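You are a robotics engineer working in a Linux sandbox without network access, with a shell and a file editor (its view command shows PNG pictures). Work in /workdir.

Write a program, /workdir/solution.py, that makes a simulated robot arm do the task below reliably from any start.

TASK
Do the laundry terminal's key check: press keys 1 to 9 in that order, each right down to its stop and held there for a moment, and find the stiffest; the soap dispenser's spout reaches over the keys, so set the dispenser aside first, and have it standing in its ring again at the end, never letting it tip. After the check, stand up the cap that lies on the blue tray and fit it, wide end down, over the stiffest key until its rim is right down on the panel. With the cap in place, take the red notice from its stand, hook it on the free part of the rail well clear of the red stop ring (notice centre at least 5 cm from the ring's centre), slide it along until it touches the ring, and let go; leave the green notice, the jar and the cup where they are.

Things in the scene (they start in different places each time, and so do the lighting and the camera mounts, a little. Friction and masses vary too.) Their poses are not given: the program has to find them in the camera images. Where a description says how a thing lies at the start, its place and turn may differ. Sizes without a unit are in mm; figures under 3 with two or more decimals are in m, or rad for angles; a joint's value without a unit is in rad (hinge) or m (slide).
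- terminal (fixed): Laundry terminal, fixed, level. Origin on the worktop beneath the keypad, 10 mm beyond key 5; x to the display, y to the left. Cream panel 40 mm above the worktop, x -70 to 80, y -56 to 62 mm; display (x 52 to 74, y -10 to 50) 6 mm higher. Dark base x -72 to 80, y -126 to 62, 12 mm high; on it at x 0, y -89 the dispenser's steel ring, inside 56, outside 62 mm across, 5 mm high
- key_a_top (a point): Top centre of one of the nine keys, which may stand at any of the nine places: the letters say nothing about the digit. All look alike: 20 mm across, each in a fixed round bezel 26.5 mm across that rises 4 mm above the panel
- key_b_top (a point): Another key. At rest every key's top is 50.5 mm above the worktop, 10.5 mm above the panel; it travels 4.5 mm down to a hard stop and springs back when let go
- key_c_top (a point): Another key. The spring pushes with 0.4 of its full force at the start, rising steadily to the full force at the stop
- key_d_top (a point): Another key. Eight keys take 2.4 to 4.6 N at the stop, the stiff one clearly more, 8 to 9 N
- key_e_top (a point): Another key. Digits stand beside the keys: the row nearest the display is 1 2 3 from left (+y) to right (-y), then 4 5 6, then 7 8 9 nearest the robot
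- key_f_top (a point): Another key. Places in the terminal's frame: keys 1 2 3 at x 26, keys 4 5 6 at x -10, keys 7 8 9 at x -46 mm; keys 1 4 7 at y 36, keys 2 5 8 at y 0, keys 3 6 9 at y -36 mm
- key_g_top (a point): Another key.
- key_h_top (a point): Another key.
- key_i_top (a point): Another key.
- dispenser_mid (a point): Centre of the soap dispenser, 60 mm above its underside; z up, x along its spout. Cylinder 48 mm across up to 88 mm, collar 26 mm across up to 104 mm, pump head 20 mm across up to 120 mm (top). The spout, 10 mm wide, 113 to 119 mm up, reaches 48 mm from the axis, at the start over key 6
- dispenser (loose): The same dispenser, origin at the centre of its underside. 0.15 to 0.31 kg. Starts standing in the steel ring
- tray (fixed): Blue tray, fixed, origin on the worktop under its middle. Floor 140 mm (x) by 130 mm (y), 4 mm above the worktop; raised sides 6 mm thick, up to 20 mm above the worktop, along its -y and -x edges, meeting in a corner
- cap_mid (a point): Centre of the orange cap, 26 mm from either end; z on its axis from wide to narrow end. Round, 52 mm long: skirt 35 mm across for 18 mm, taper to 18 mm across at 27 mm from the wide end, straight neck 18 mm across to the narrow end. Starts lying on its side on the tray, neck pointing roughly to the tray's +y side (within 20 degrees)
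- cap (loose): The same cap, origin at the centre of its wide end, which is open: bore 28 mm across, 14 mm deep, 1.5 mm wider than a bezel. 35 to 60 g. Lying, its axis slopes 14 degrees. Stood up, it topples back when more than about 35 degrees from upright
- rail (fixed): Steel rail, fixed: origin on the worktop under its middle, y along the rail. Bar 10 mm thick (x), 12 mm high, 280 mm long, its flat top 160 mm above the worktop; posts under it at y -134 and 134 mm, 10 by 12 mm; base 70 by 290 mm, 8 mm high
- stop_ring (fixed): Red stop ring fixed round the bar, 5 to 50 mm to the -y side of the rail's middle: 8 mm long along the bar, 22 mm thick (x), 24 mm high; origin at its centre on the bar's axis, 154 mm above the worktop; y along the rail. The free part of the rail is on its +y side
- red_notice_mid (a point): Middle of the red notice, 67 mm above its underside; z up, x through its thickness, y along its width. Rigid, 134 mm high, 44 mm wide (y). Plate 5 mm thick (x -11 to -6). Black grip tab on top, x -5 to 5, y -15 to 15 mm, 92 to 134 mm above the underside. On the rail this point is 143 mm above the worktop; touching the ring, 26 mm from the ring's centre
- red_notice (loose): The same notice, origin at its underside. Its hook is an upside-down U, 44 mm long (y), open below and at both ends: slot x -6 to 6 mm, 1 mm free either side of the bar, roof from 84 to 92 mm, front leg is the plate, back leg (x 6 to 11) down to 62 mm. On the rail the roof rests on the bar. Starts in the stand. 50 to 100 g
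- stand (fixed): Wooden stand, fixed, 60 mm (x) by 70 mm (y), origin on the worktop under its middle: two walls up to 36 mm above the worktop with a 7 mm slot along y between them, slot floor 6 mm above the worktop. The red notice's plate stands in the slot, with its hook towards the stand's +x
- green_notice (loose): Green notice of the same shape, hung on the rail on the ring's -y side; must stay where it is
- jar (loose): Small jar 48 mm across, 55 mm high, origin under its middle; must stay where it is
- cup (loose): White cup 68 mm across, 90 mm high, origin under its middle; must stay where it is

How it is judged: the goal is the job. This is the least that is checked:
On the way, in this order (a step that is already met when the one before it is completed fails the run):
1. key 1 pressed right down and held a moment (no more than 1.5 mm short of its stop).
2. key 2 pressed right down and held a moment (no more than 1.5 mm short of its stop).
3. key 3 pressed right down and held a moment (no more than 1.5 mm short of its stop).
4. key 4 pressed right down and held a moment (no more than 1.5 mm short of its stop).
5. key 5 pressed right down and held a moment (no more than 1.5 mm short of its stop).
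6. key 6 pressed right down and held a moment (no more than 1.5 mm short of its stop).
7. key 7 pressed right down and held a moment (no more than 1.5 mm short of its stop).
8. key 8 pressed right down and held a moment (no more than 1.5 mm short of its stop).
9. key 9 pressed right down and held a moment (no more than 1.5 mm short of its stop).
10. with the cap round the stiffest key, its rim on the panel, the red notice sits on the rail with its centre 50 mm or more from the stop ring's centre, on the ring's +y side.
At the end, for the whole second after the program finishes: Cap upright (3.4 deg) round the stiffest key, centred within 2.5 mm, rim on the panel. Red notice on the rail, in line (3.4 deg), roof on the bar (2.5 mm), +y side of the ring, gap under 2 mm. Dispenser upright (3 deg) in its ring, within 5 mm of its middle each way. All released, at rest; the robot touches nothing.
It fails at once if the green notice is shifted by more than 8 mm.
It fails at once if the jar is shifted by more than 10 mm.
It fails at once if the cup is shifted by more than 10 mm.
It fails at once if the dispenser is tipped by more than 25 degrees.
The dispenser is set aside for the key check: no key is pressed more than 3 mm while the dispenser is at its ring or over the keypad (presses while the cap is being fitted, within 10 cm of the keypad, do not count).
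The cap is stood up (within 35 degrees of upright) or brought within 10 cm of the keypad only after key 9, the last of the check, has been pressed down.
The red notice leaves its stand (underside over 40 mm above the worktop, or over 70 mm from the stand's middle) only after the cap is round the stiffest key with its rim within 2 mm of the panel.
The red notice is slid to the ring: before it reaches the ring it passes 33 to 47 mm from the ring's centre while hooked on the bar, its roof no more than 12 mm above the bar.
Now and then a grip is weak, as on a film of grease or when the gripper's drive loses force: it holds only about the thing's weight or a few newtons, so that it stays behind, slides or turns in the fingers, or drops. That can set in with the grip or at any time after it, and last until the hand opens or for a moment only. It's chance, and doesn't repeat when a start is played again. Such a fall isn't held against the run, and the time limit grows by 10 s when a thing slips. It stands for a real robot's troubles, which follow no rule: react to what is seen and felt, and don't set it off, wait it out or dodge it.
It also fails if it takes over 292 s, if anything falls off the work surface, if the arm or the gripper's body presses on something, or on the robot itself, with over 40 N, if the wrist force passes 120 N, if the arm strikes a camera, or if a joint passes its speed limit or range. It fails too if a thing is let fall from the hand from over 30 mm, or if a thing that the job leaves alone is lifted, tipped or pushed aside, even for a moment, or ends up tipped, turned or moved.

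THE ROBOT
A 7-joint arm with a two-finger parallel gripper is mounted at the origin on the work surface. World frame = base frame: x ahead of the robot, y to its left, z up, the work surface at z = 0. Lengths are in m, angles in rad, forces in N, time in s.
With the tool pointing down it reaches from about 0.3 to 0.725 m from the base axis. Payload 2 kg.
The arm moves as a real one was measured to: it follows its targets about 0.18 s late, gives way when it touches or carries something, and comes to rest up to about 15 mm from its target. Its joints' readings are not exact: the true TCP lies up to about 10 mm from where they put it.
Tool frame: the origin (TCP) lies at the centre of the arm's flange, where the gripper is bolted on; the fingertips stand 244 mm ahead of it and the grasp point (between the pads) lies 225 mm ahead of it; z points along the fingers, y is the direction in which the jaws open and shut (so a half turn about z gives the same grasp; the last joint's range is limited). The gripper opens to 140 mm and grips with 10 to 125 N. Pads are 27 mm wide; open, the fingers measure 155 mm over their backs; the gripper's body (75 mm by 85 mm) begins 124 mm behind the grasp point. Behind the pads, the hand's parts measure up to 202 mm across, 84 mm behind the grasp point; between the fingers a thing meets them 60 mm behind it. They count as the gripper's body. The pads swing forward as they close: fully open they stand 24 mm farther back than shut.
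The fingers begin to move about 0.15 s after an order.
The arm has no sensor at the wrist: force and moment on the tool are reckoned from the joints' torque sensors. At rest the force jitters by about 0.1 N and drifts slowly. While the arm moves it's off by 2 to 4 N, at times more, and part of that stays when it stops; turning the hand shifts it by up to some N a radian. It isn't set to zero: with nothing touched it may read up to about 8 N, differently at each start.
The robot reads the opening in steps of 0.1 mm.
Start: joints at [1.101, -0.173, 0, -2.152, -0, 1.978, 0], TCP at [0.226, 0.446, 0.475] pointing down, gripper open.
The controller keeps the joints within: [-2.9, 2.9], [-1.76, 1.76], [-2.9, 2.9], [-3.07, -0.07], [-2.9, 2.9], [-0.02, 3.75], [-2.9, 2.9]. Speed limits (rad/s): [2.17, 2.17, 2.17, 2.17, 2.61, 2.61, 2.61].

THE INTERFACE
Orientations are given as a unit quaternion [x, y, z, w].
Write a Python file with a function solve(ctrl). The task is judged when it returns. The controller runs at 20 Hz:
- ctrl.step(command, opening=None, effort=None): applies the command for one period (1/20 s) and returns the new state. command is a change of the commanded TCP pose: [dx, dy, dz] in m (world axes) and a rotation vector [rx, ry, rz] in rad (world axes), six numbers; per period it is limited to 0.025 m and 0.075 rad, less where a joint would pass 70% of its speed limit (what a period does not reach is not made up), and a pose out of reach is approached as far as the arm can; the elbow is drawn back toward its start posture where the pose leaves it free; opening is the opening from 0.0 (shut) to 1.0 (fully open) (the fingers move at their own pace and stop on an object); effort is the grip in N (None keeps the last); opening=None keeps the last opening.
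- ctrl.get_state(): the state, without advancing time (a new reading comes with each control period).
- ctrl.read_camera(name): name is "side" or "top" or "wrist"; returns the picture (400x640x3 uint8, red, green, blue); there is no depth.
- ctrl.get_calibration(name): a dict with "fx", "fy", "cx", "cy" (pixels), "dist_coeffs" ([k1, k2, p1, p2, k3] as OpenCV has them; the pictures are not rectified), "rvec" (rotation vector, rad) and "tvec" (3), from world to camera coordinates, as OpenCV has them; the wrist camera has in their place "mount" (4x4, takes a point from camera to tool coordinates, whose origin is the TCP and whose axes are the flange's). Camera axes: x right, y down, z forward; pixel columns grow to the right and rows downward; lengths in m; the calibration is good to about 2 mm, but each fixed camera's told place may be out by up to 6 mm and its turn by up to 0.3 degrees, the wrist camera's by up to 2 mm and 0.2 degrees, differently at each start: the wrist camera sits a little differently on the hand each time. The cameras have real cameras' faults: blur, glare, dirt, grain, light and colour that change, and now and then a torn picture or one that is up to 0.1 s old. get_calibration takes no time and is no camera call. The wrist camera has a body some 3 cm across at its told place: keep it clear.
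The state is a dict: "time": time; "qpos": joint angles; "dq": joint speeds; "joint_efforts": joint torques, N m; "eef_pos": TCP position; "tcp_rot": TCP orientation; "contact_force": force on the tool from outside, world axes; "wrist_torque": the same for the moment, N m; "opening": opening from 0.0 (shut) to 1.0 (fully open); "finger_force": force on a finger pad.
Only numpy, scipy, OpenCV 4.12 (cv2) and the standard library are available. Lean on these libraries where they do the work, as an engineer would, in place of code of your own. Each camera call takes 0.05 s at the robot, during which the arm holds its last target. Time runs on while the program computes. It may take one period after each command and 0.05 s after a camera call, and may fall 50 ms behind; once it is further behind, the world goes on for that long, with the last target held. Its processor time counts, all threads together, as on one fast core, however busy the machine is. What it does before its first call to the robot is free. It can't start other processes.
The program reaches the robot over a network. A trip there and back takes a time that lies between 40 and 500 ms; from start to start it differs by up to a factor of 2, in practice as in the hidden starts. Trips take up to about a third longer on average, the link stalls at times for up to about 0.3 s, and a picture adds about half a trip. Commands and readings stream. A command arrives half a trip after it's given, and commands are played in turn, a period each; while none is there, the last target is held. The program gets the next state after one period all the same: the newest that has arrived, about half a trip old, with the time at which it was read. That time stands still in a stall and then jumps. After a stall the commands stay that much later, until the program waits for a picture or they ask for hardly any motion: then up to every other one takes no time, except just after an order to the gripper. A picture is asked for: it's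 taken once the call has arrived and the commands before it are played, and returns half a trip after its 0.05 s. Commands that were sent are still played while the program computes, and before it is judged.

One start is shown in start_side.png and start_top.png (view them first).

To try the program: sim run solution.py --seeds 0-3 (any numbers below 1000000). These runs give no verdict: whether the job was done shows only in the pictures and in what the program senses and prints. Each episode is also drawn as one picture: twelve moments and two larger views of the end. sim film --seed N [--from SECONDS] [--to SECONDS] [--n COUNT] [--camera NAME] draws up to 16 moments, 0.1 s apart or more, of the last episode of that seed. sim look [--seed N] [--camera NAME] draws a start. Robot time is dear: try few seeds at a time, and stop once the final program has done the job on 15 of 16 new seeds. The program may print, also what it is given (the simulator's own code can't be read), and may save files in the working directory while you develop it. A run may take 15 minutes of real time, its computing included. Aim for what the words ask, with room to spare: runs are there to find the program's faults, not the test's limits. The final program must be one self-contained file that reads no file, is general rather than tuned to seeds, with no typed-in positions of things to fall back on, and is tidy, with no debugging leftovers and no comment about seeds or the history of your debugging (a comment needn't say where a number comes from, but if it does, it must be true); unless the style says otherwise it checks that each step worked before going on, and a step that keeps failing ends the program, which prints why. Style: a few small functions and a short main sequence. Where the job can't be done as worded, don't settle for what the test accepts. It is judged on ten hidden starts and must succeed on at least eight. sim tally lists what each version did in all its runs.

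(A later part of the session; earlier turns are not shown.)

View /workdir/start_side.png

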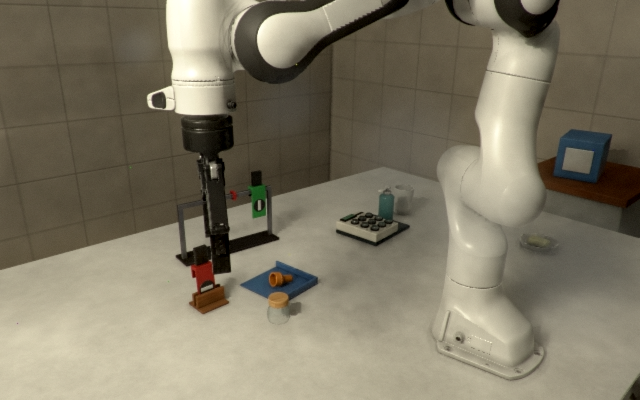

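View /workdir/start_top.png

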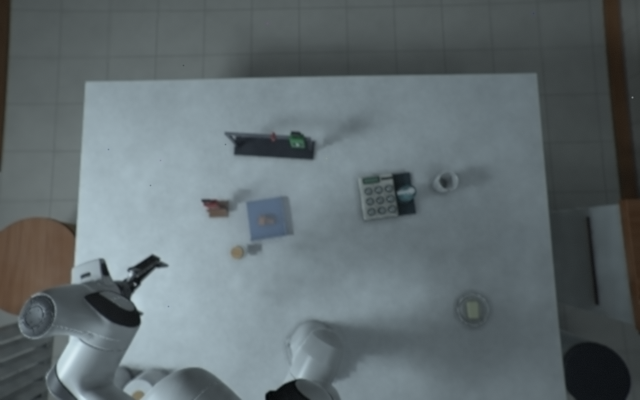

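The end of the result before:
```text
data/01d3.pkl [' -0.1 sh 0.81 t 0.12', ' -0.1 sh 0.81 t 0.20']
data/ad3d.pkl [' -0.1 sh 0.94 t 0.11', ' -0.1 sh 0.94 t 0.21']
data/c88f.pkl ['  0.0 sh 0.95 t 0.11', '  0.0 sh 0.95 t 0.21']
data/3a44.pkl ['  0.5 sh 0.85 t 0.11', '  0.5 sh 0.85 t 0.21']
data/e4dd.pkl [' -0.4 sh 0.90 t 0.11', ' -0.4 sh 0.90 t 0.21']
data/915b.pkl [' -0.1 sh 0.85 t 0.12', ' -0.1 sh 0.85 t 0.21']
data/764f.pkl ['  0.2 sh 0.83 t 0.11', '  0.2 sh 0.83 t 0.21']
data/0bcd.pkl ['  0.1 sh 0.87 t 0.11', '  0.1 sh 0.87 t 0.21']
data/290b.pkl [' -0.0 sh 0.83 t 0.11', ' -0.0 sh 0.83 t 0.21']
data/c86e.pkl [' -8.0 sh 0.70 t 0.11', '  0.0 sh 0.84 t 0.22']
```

```bash
cd /workdir && PYTHONPATH=dev python3 - <<'E'
from ed import sub
sub('src/j_notice.py','HOOK_DISTANCE, 3)]','HOOK_DISTANCE, 12)]','guesses, .015, FLAT)','guesses, np.array([.015, .002]), FLAT)')
sub('src/f_common.py','was_holding.height + 1 * MM','was_holding.height - 1 * MM')
E
cat src/*.py > solution.py
python3 - <<'E'
import ast,re
s=open('/workdir/solution.py').read();t=ast.parse(s)
names={n.name for n in ast.walk(t) if isinstance(n,(ast.FunctionDef,ast.ClassDef))}|{n.id for n in ast.walk(t) if isinstance(n,ast.Name)}|{n.attr for n in ast.walk(t) if isinstance(n,ast.Attribute) and isinstance(n.ctx,ast.Store)}
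import builtins
print([n for n in names if len(re.findall(r'\b%s\b'%n,s))<2 and not hasattr(builtins,n)], max(map(len,s.splitlines())), s.count('\n'))
E
sim run solution.py --seeds 200-203 | tee r3.txt; python3 dev/ends.py r3.txt
```

View /workdir/m.png

```text
[] 119 1238
seed 200: ran (204.6 s, 3.35 s of it while the program computed)
  peaks (forces smoothed over 0.04 s; joint_speed as a share of its limit): {'wrist_N': 16.33, 'joint_speed': 0.67}
  printed:
    key forces above the softest's (N): [4.8 1.2 0.  1.2 0.9 1.3 1.4 2.  1.3]
    key 1 is the stiffest
    cap_key: the grip on the cap does not hold
    done
seed 201: ran (197.68 s, 3.14 s of it while the program computed)
  peaks (forces smoothed over 0.04 s; joint_speed as a share of its limit): {'wrist_N': 15.42, 'joint_speed': 0.63}
  printed:
    key forces above the softest's (N): [5.4 0.  2.3 1.5 1.8 1.5 1.2 1.9 2.1]
    key 1 is the stiffest
    done
seed 202: ran (201.52 s, 3.02 s of it while the program computed)
  peaks (forces smoothed over 0.04 s; joint_speed as a share of its limit): {'wrist_N': 14.88, 'joint_speed': 0.61}
  printed:
    key forces above the softest's (N): [1.6 0.4 4.4 0.  1.1 0.8 2.1 1.4 0.4]
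    key 3 is the stiffest
    done
seed 203: ran (201.02 s, 3.03 s of it while the program computed)
  peaks (forces smoothed over 0.04 s; joint_speed as a share of its limit): {'wrist_N': 15.86, 'joint_speed': 0.62}
  printed:
    key forces above the softest's (N): [0.4 1.6 2.6 0.  1.  1.6 1.8 0.9 5.2]
    key 9 is the stiffest
    done
seed 200 drawn, picture: /workdir/pics/film_36_200.png
seed 201 drawn, picture: /workdir/pics/film_36_201.png
seed 202 drawn, picture: /workdir/pics/film_36_202.png
seed 203 drawn, picture: /workdir/pics/film_36_203.png
4 run
```

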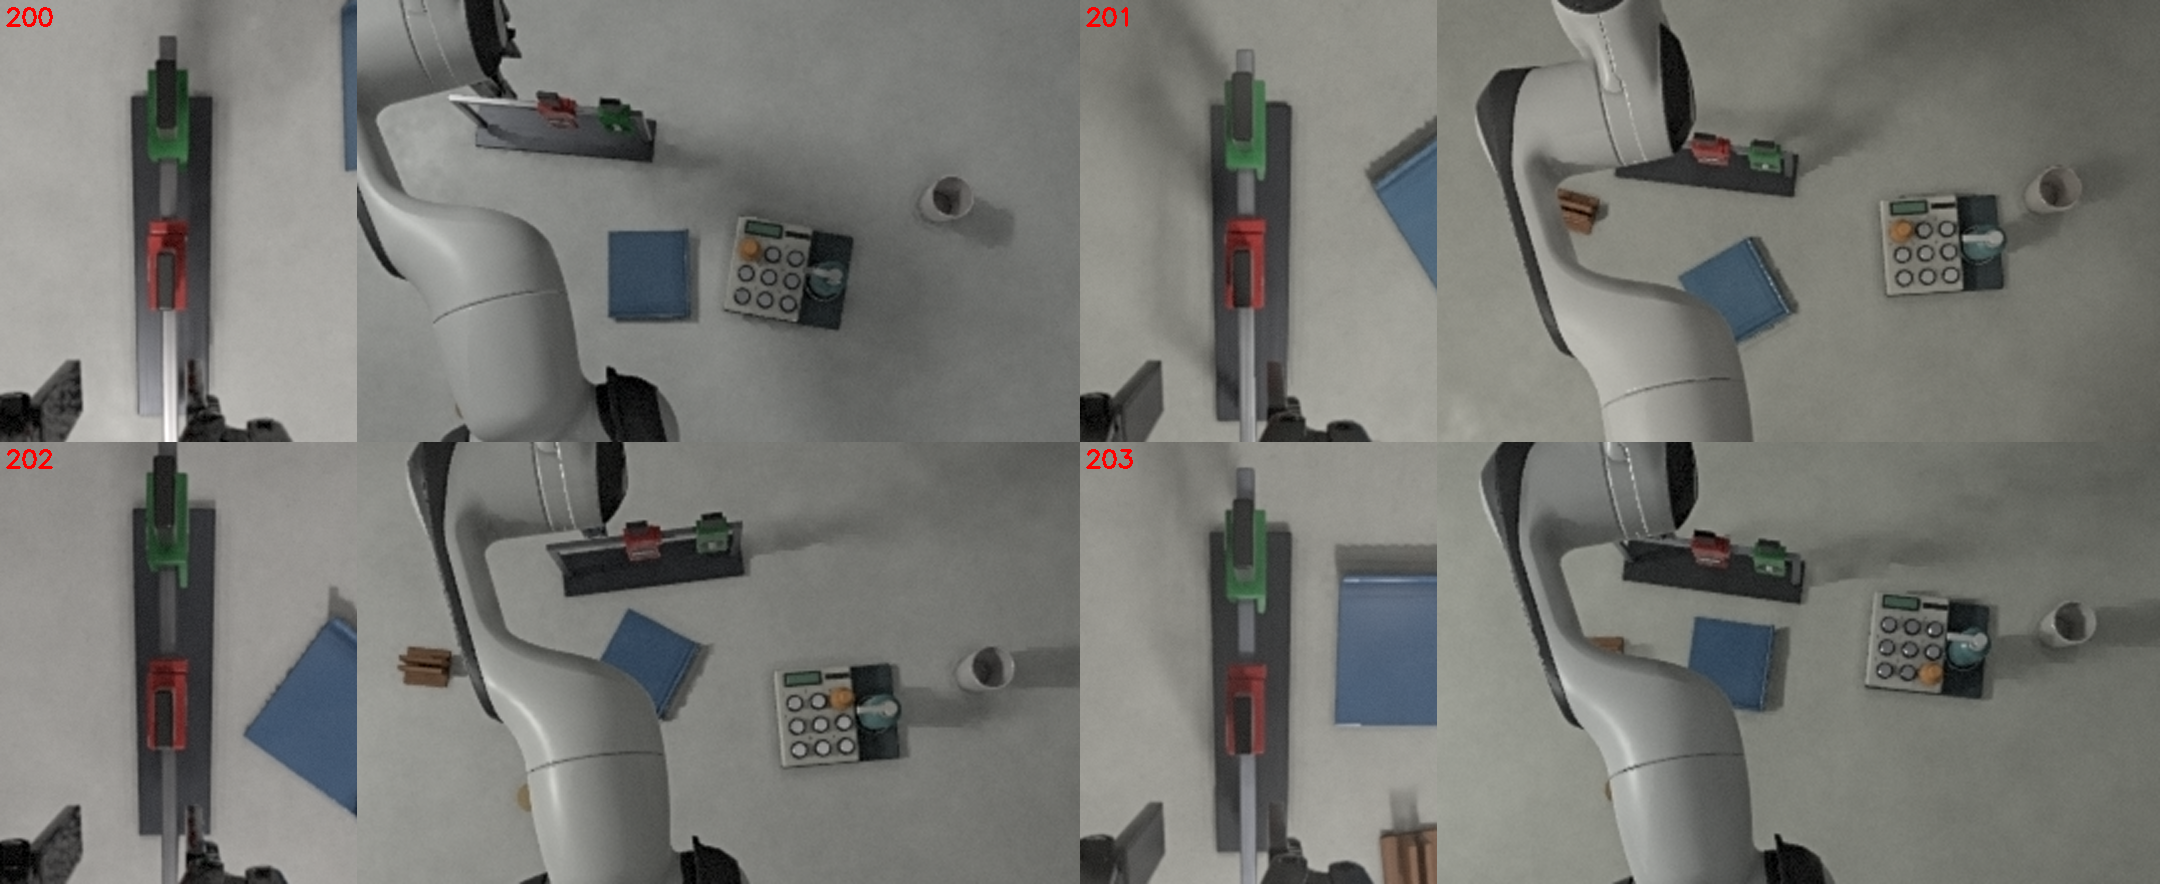

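```bash
cd /workdir && sim run solution.py --seeds 204-207 | tee r4.txt; python3 dev/ends.py r4.txt
```

View /workdir/m.png

```text
seed 204: ran (231.39 s, 4.19 s of it while the program computed)
  peaks (forces smoothed over 0.04 s; joint_speed as a share of its limit): {'wrist_N': 14.82, 'joint_speed': 0.67}
  printed:
    key forces above the softest's (N): [0.4 0.  1.2 0.5 0.5 0.3 5.  0.9 1.8]
    key 7 is the stiffest
    done
seed 205: ran (201.38 s, 4.17 s of it while the program computed)
  peaks (forces smoothed over 0.04 s; joint_speed as a share of its limit): {'wrist_N': 16.73, 'joint_speed': 0.65}
  printed:
    key forces above the softest's (N): [0.  1.3 0.4 0.1 4.4 1.6 0.7 0.6 0.6]
    key 5 is the stiffest
    done
seed 206: ran (212.0 s, 4.21 s of it while the program computed)
  peaks (forces smoothed over 0.04 s; joint_speed as a share of its limit): {'wrist_N': 17.59, 'joint_speed': 0.65}
  printed:
    key forces above the softest's (N): [0.5 4.6 1.  1.4 1.7 0.5 0.8 0.  0.4]
    key 2 is the stiffest
    done
seed 207: ran (223.49 s, 4.22 s of it while the program computed)
  peaks (forces smoothed over 0.04 s; joint_speed as a share of its limit): {'wrist_N': 14.57, 'joint_speed': 0.62}
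  printed:
    key forces above the softest's (N): [2.7 0.1 0.  0.5 0.  0.2 4.6 0.5 1.7]
    key 7 is the stiffest
    cap_key: the grip on the cap does not hold
    done
seed 204 drawn, picture: /workdir/pics/film_40_204.png
seed 205 drawn, picture: /workdir/pics/film_40_205.png
seed 206 drawn, picture: /workdir/pics/film_40_206.png
seed 207 drawn, picture: /workdir/pics/film_40_207.png
4 run
```

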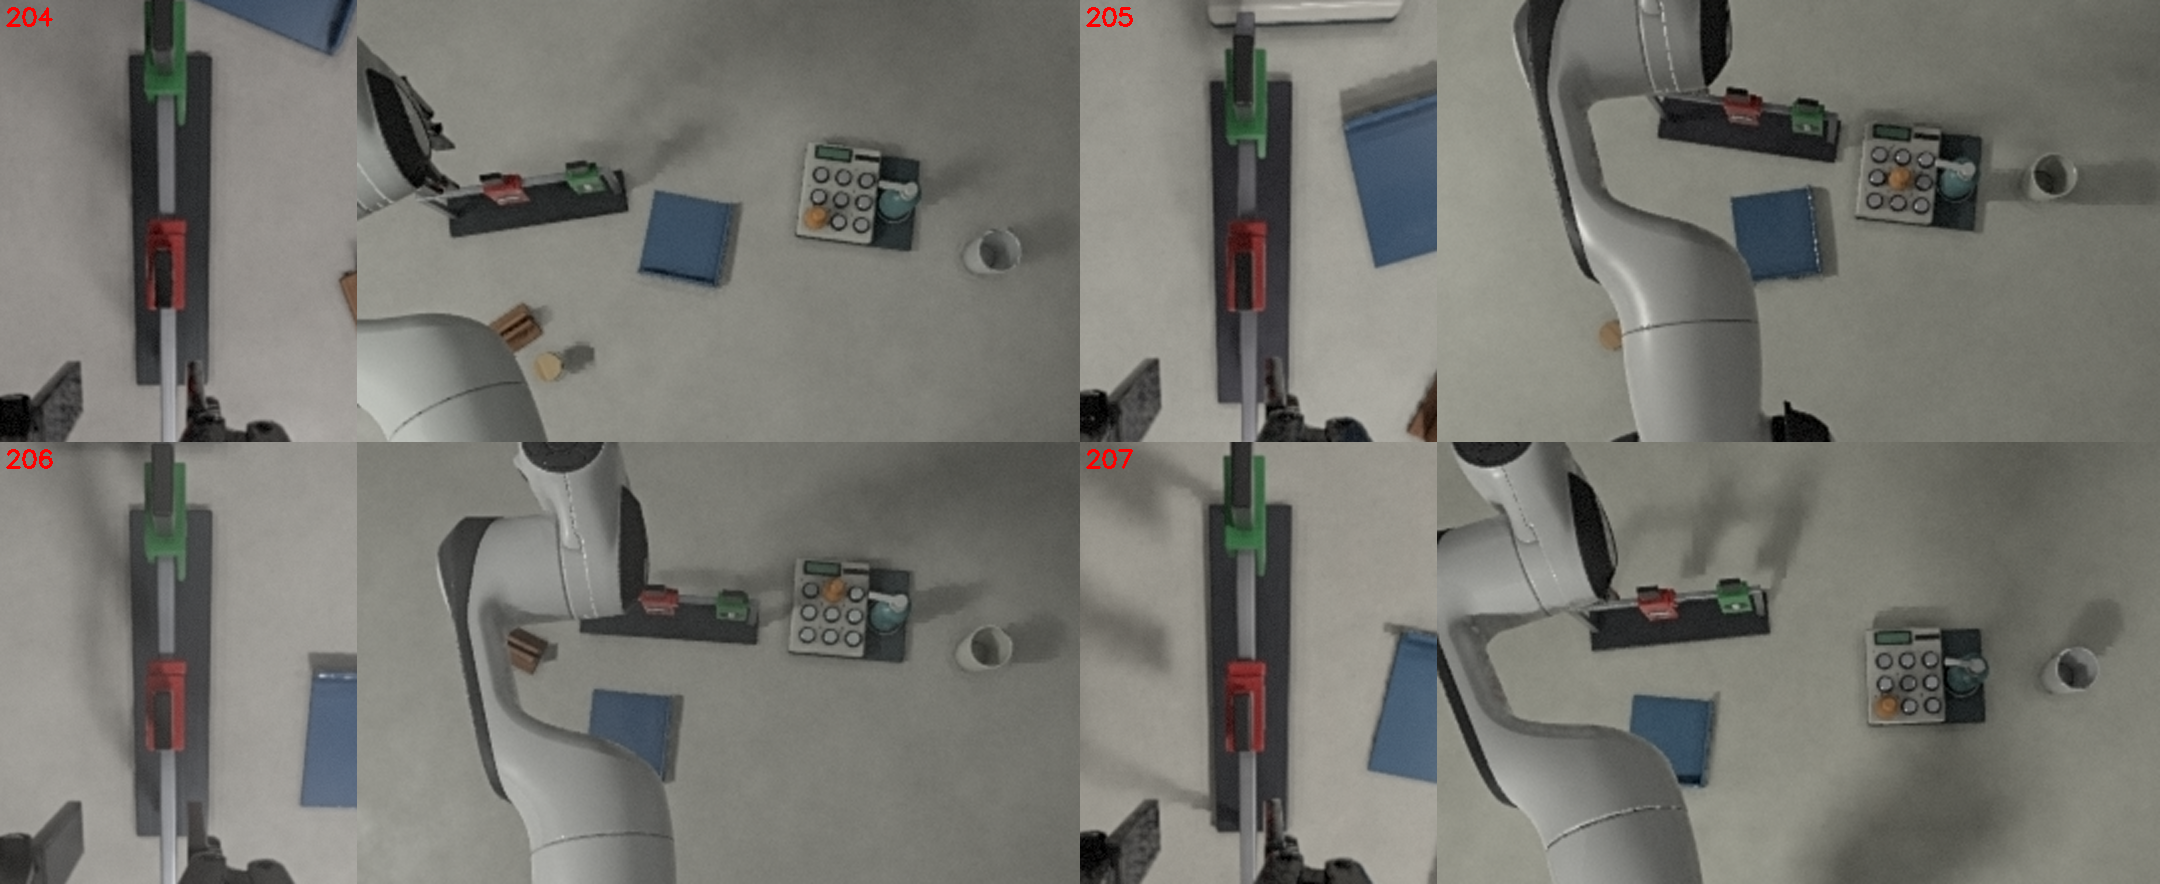

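View /workdir/pics/film_40_204.png

```bash
cd /workdir && sim run solution.py --seeds 208-211 | tee r5.txt; python3 dev/ends.py r5.txt
```

View /workdir/m.png

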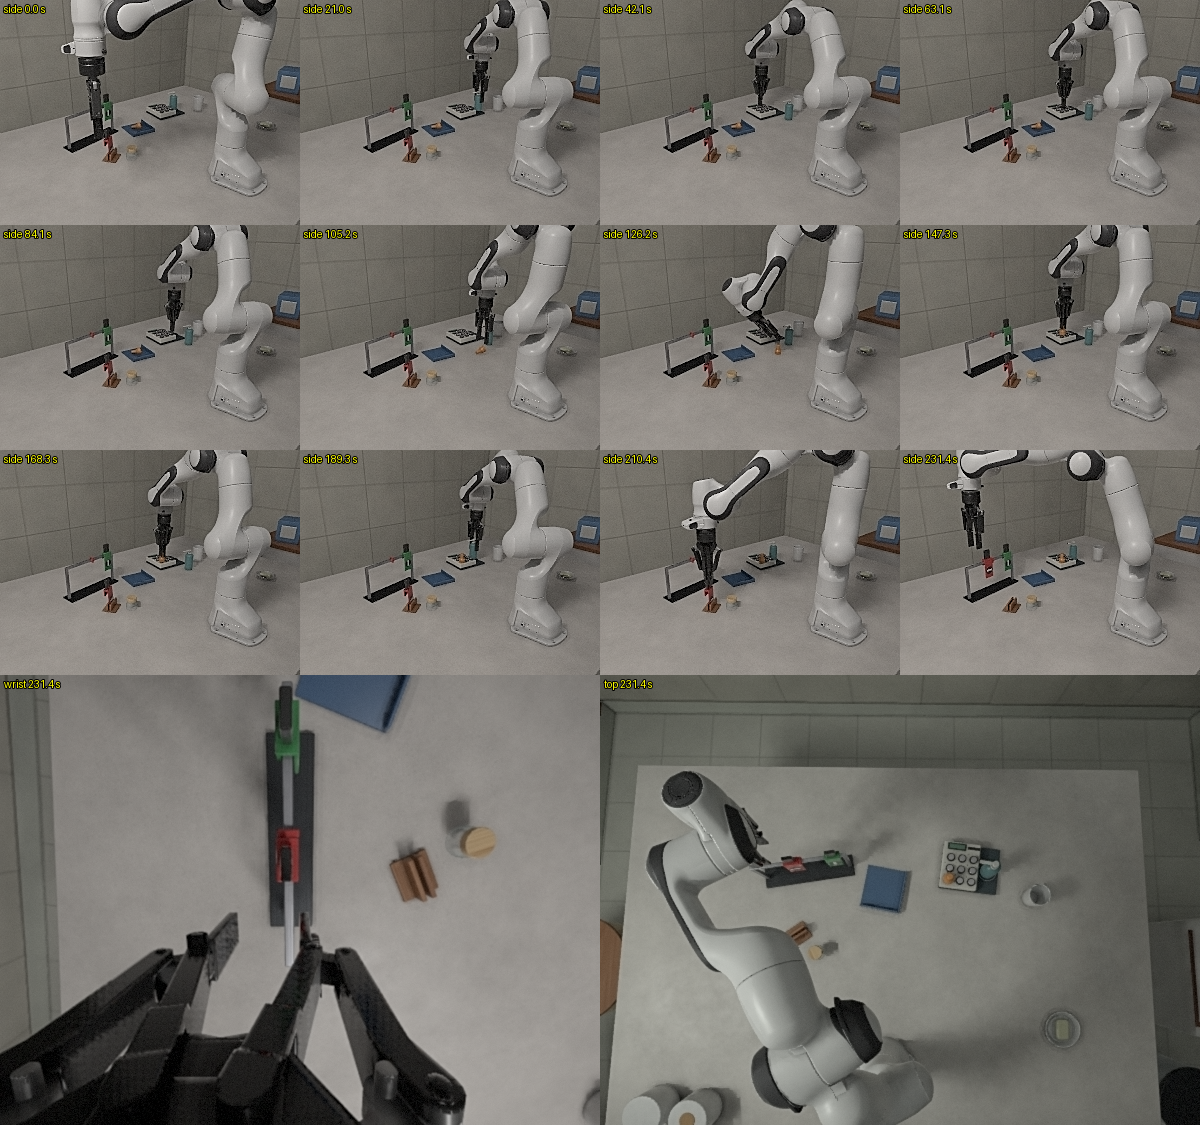

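```text
seed 208: ran (248.8 s, 4.55 s of it while the program computed)
  peaks (forces smoothed over 0.04 s; joint_speed as a share of its limit): {'wrist_N': 14.04, 'joint_speed': 0.71}
  printed:
    move_dispenser: the grip on the dispenser does not hold
    key forces above the softest's (N): [0.9 0.6 0.6 1.3 0.  1.3 4.7 0.  0.5]
    key 7 is the stiffest
    cap_key: the grip on the cap does not hold
    done
seed 209: ran (242.72 s, 4.46 s of it while the program computed)
  peaks (forces smoothed over 0.04 s; joint_speed as a share of its limit): {'wrist_N': 14.42, 'joint_speed': 0.7}
  printed:
    key forces above the softest's (N): [0.6 0.  0.  0.4 0.7 0.8 0.3 1.1 4.6]
    key 9 is the stiffest
    cap_key: the cap slipped out of the fingers
    done
seed 210: ran (239.97 s, 4.8 s of it while the program computed)
  peaks (forces smoothed over 0.04 s; joint_speed as a share of its limit): {'wrist_N': 14.98, 'joint_speed': 0.64}
  printed:
    key forces above the softest's (N): [0.9 0.  0.5 0.7 1.6 0.2 5.5 0.4 0.9]
    key 7 is the stiffest
    cap_key: the grip on the cap does not hold
    cap_key: the grip on the cap does not hold
    done
seed 211: ran (224.32 s, 4.26 s of it while the program computed)
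  peaks (forces smoothed over 0.04 s; joint_speed as a share of its limit): {'wrist_N': 14.68, 'joint_speed': 0.68}
  printed:
    key forces above the softest's (N): [1.4 0.  1.  2.5 0.7 4.6 0.9 0.3 0.5]
    key 6 is the stiffest
    hang_notice: the grip on the red notice does not hold
    hang_notice: the red notice does not touch the ring
    done
seed 208 drawn, picture: /workdir/pics/film_44_208.png
seed 209 drawn, picture: /workdir/pics/film_44_209.png
seed 210 drawn, picture: /workdir/pics/film_44_210.png
seed 211 drawn, picture: /workdir/pics/film_44_211.png
4 run
```

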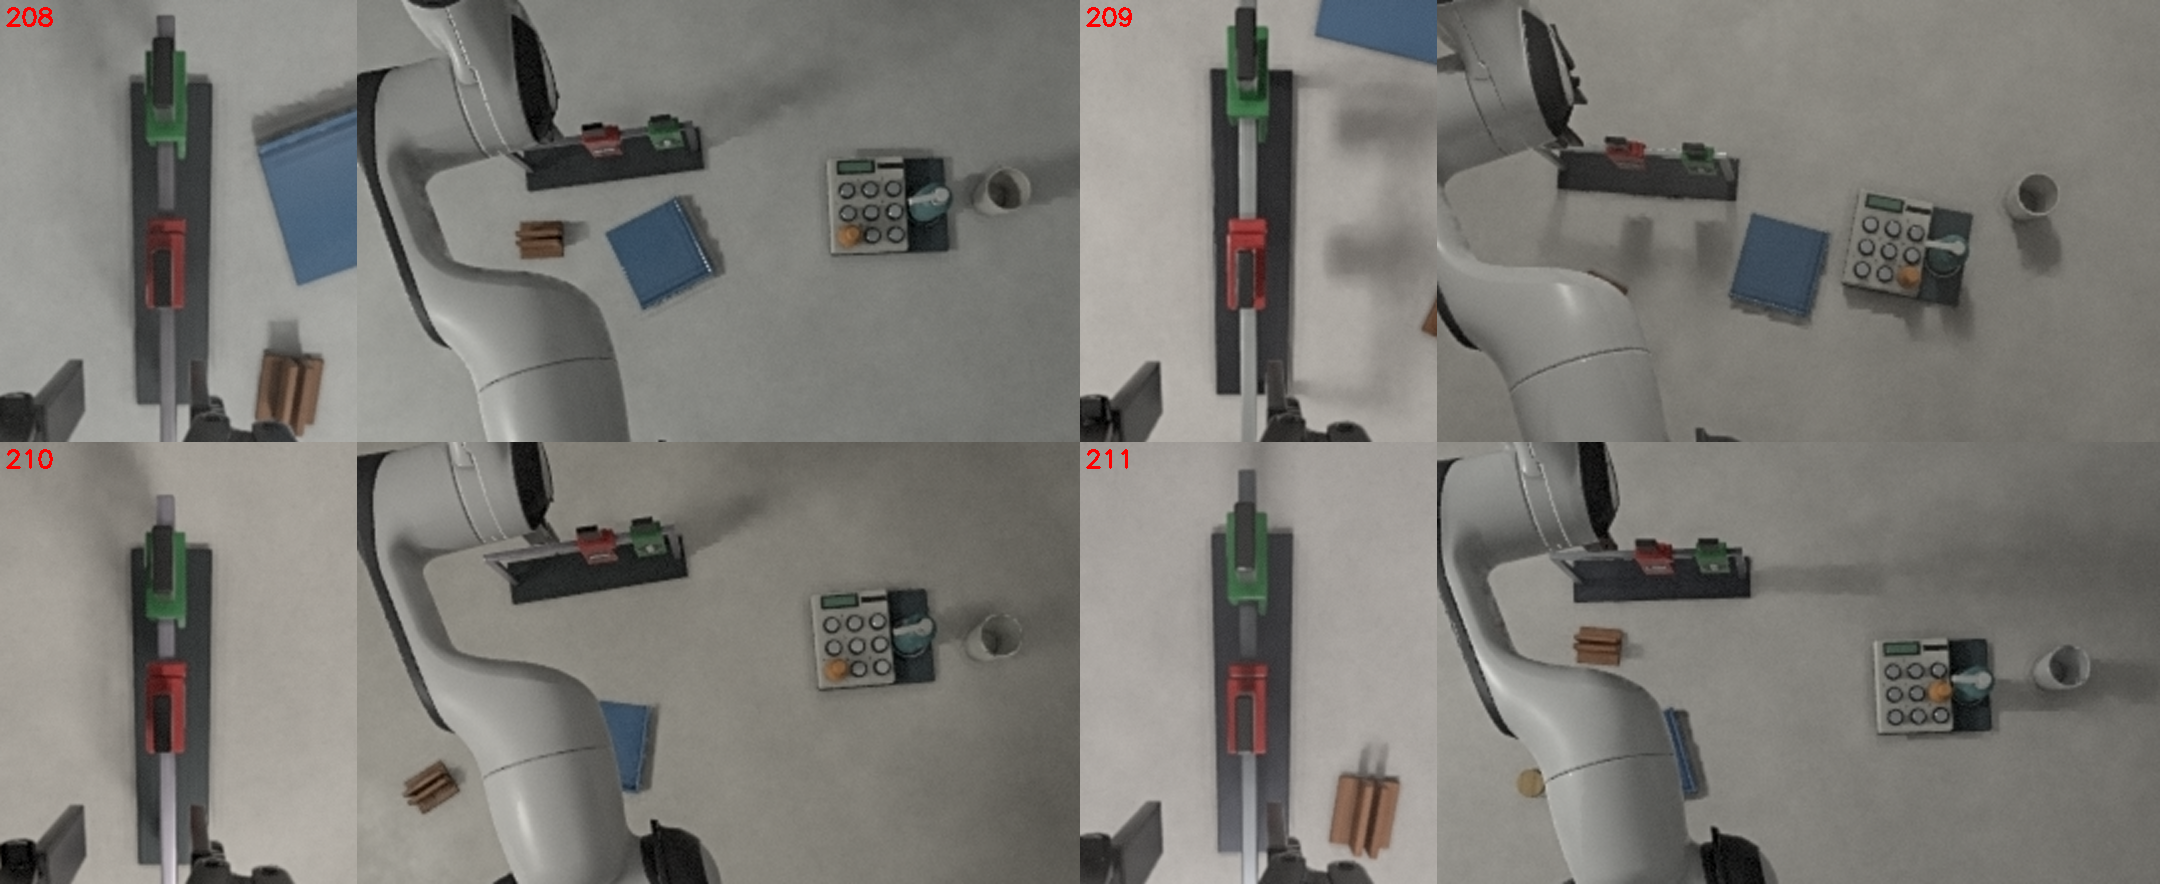

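```bash
cd /workdir && sim film --seed 209 --from 112 --to 142 --n 16 --camera wrist | tee f.txt; cp $(grep -o '/workdir/pics/.*png' f.txt) m3.png; sim run solution.py --seeds 212-215 | tee r6.txt; python3 dev/ends.py r6.txt; cat > dev/t.py <<'E'
from lib import *
o=[]
for i in range(200,216):
    im=cv2.imread(glob.glob('pics/film_*_%d.png'%i)[0])[815:895,265:312]; im=cv2.resize(im,None,fx=5,fy=5,interpolation=cv2.INTER_CUBIC)
    r=redness(im[...,::-1])[...,0].max(1);k=np.where(r>.45*np.median(r[100:300]))[0];cv2.putText(im,'%d len %.1f'%(i,np.ptp(k)/5),(3,14),0,.5,(0,255,255));o.append(im)
grid(o,8,'m2.png')
E
python3 dev/t.py; sim tally | tail -5
```

View /workdir/m.png

View /workdir/m2.png

View /workdir/m3.png

```text
picture: /workdir/pics/part_7_209.png
seed 212: ran (212.65 s, 4.09 s of it while the program computed)
  peaks (forces smoothed over 0.04 s; joint_speed as a share of its limit): {'wrist_N': 14.28, 'joint_speed': 0.7}
  printed:
    key forces above the softest's (N): [0.6 0.5 0.5 0.6 0.1 0.  0.9 4.5 1.3]
    key 8 is the stiffest
    hang_notice: the grip on the red notice does not hold
    done
seed 213: ran (237.34 s, 4.91 s of it while the program computed)
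  peaks (forces smoothed over 0.04 s; joint_speed as a share of its limit): {'wrist_N': 15.47, 'joint_speed': 0.67}
  printed:
    key forces above the softest's (N): [4.6 2.1 0.  0.4 0.5 1.2 1.  0.4 0.9]
    key 1 is the stiffest
    cap_key: the grip on the cap does not hold
    cap_key: the grip on the cap does not hold
    done
seed 214: ran (204.11 s, 4.17 s of it while the program computed)
  peaks (forces smoothed over 0.04 s; joint_speed as a share of its limit): {'wrist_N': 15.02, 'joint_speed': 0.64}
  printed:
    key forces above the softest's (N): [0.6 4.3 0.1 1.  1.5 0.1 0.7 0.6 0. ]
    key 2 is the stiffest
    done
seed 215: ran (222.8 s, 4.07 s of it while the program computed)
  peaks (forces smoothed over 0.04 s; joint_speed as a share of its limit): {'wrist_N': 15.15, 'joint_speed': 0.64}
  printed:
    key forces above the softest's (N): [2.3 0.  2.9 2.1 5.2 1.2 2.6 1.7 2. ]
    key 5 is the stiffest
    cap_key: the grip on the cap does not hold
    cap_key: the grip on the cap does not hold
    done
seed 212 drawn, picture: /workdir/pics/film_48_212.png
seed 213 drawn, picture: /workdir/pics/film_48_213.png
seed 214 drawn, picture: /workdir/pics/film_48_214.png
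seed 215 drawn, picture: /workdir/pics/film_48_215.png
4 run
version 14, dev/run.py: 2 runs, on seeds 11-12; peak wrist force 7 N, highest fall 9 mm, largest shift of a thing to be left alone 0 mm
version 15, solution.py: 8 runs, on seeds 100-107; peak wrist force 16 N, highest fall 1 mm, largest shift of a thing to be left alone 0 mm
version 16, dev/run.py: 1 runs, on seeds 106; peak wrist force 15 N, highest fall 1 mm, largest shift of a thing to be left alone 0 mm
version 17, dev/run.py: 1 runs, on seeds 106; peak wrist force 6 N, highest fall 0 mm, largest shift of a thing to be left alone 0 mm
version 18, solution.py as it stands: 16 runs, on seeds 200-215; peak wrist force 18 N, highest fall 0 mm, largest shift of a thing to be left alone 0 mm
```

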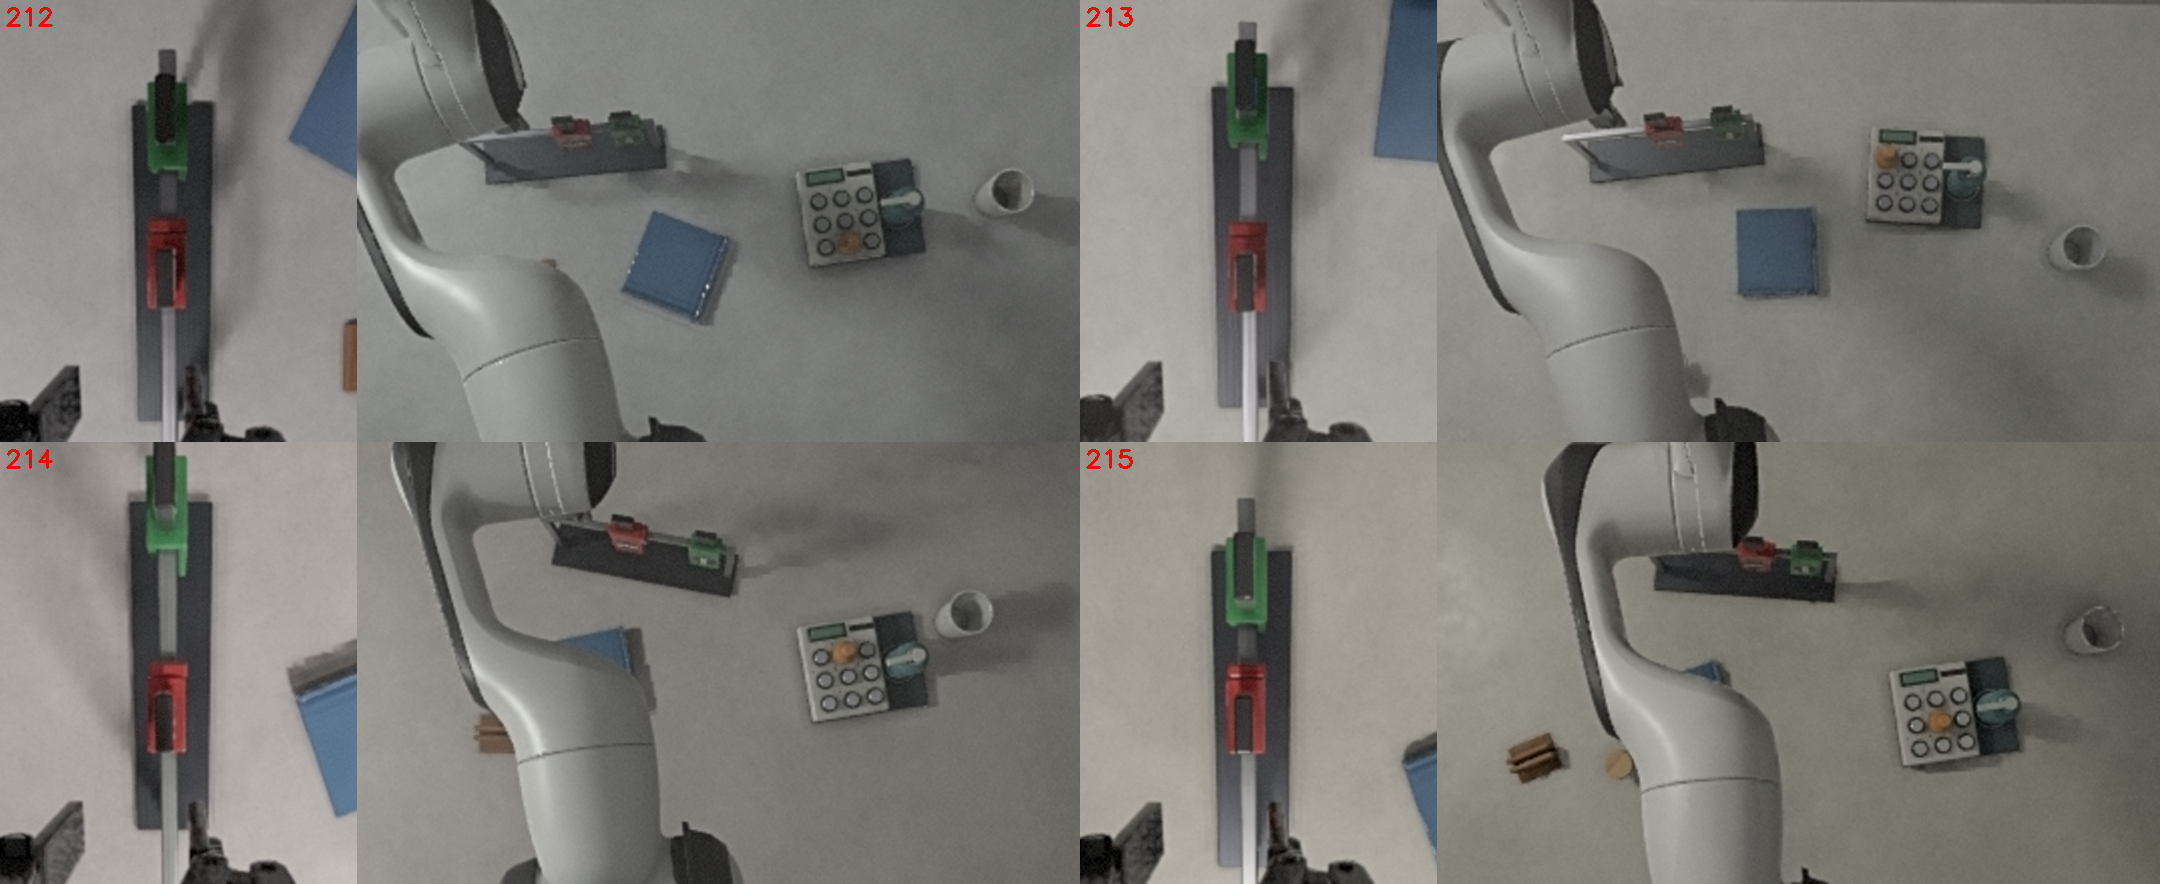

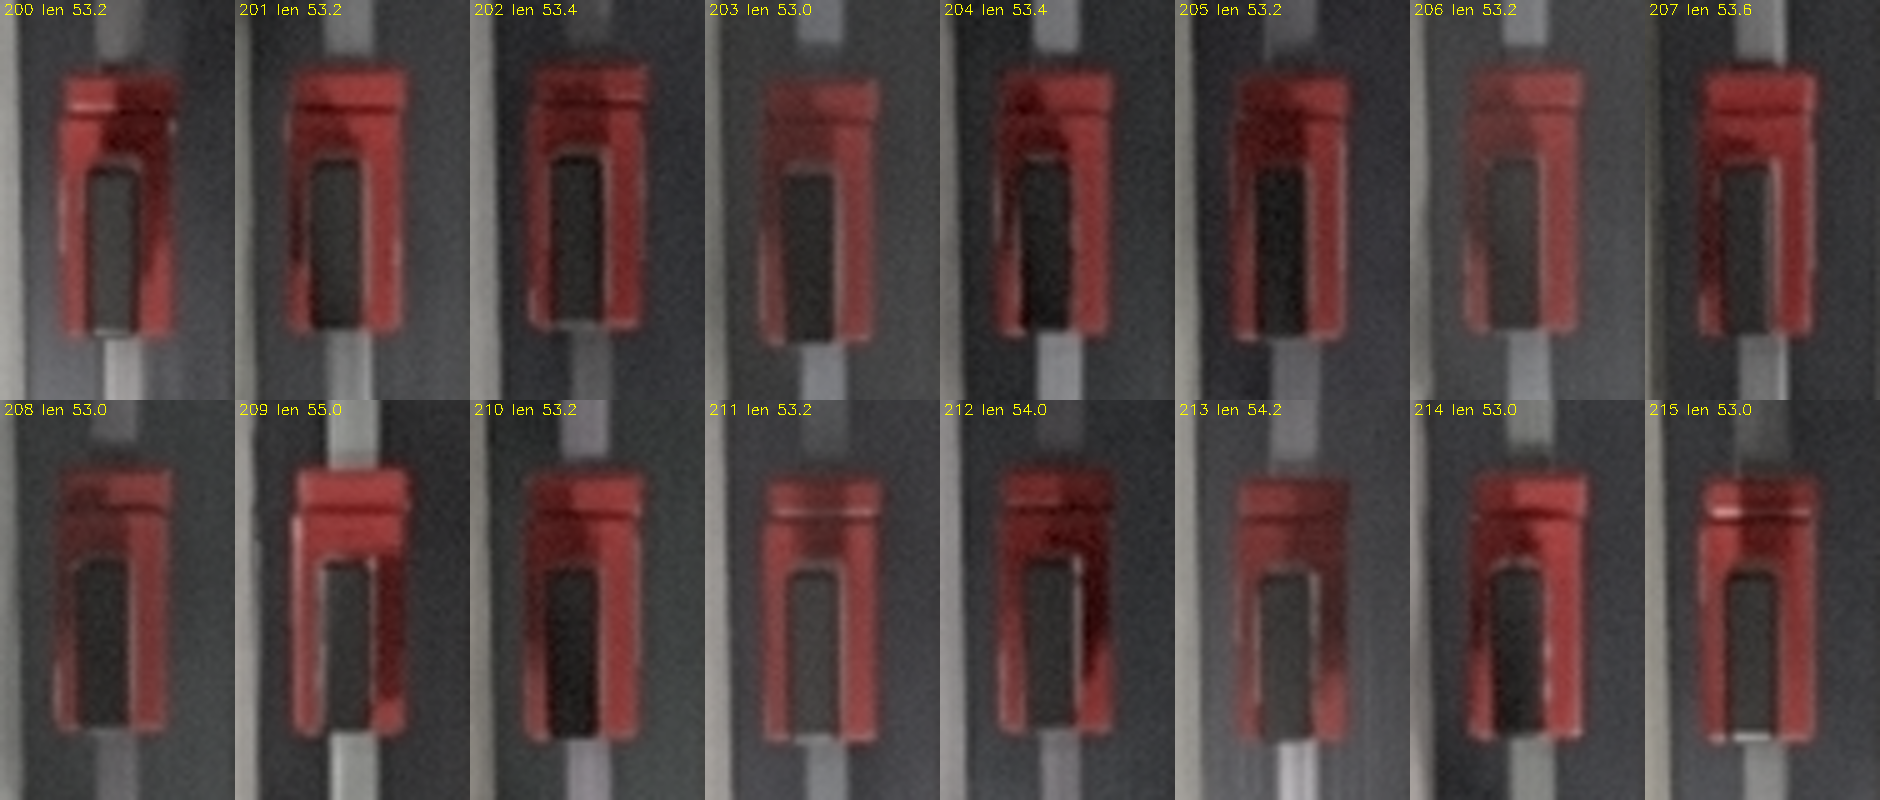

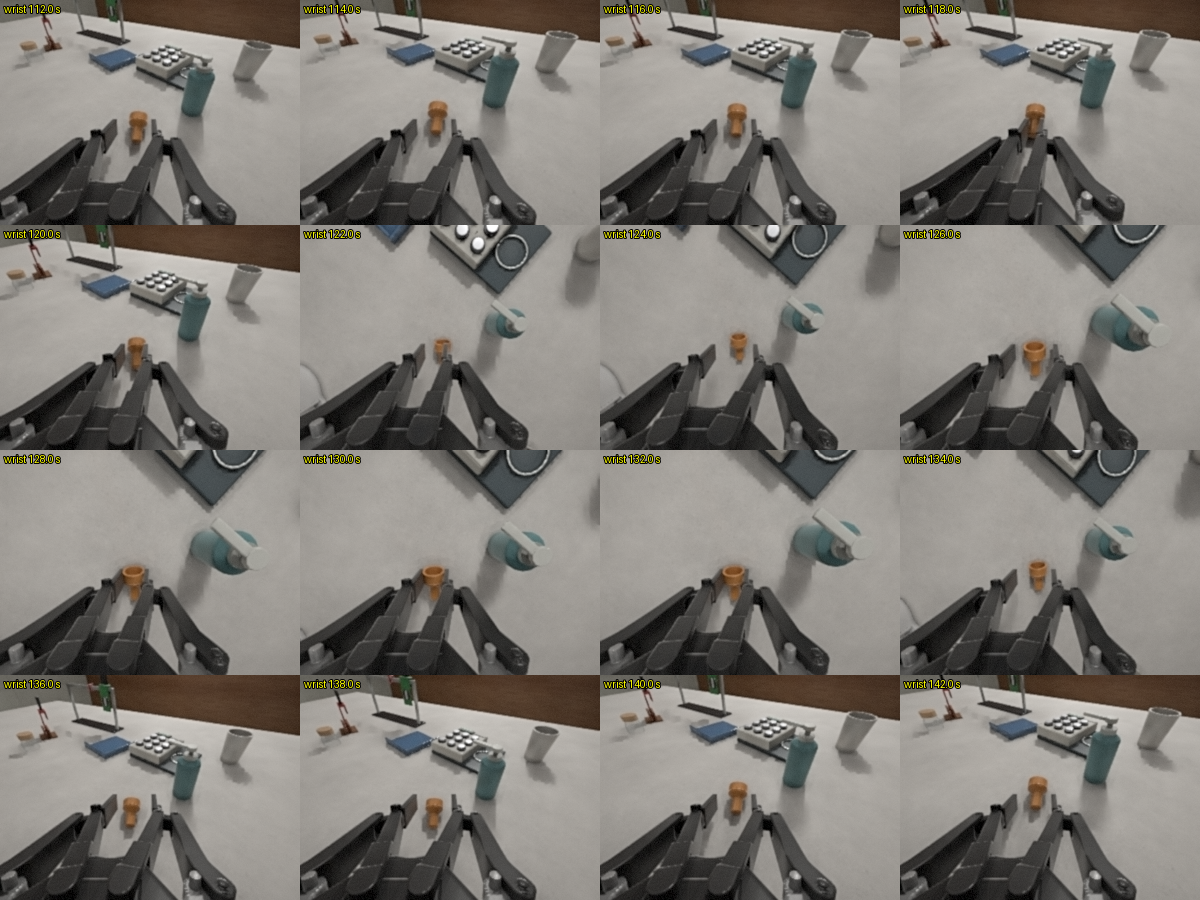

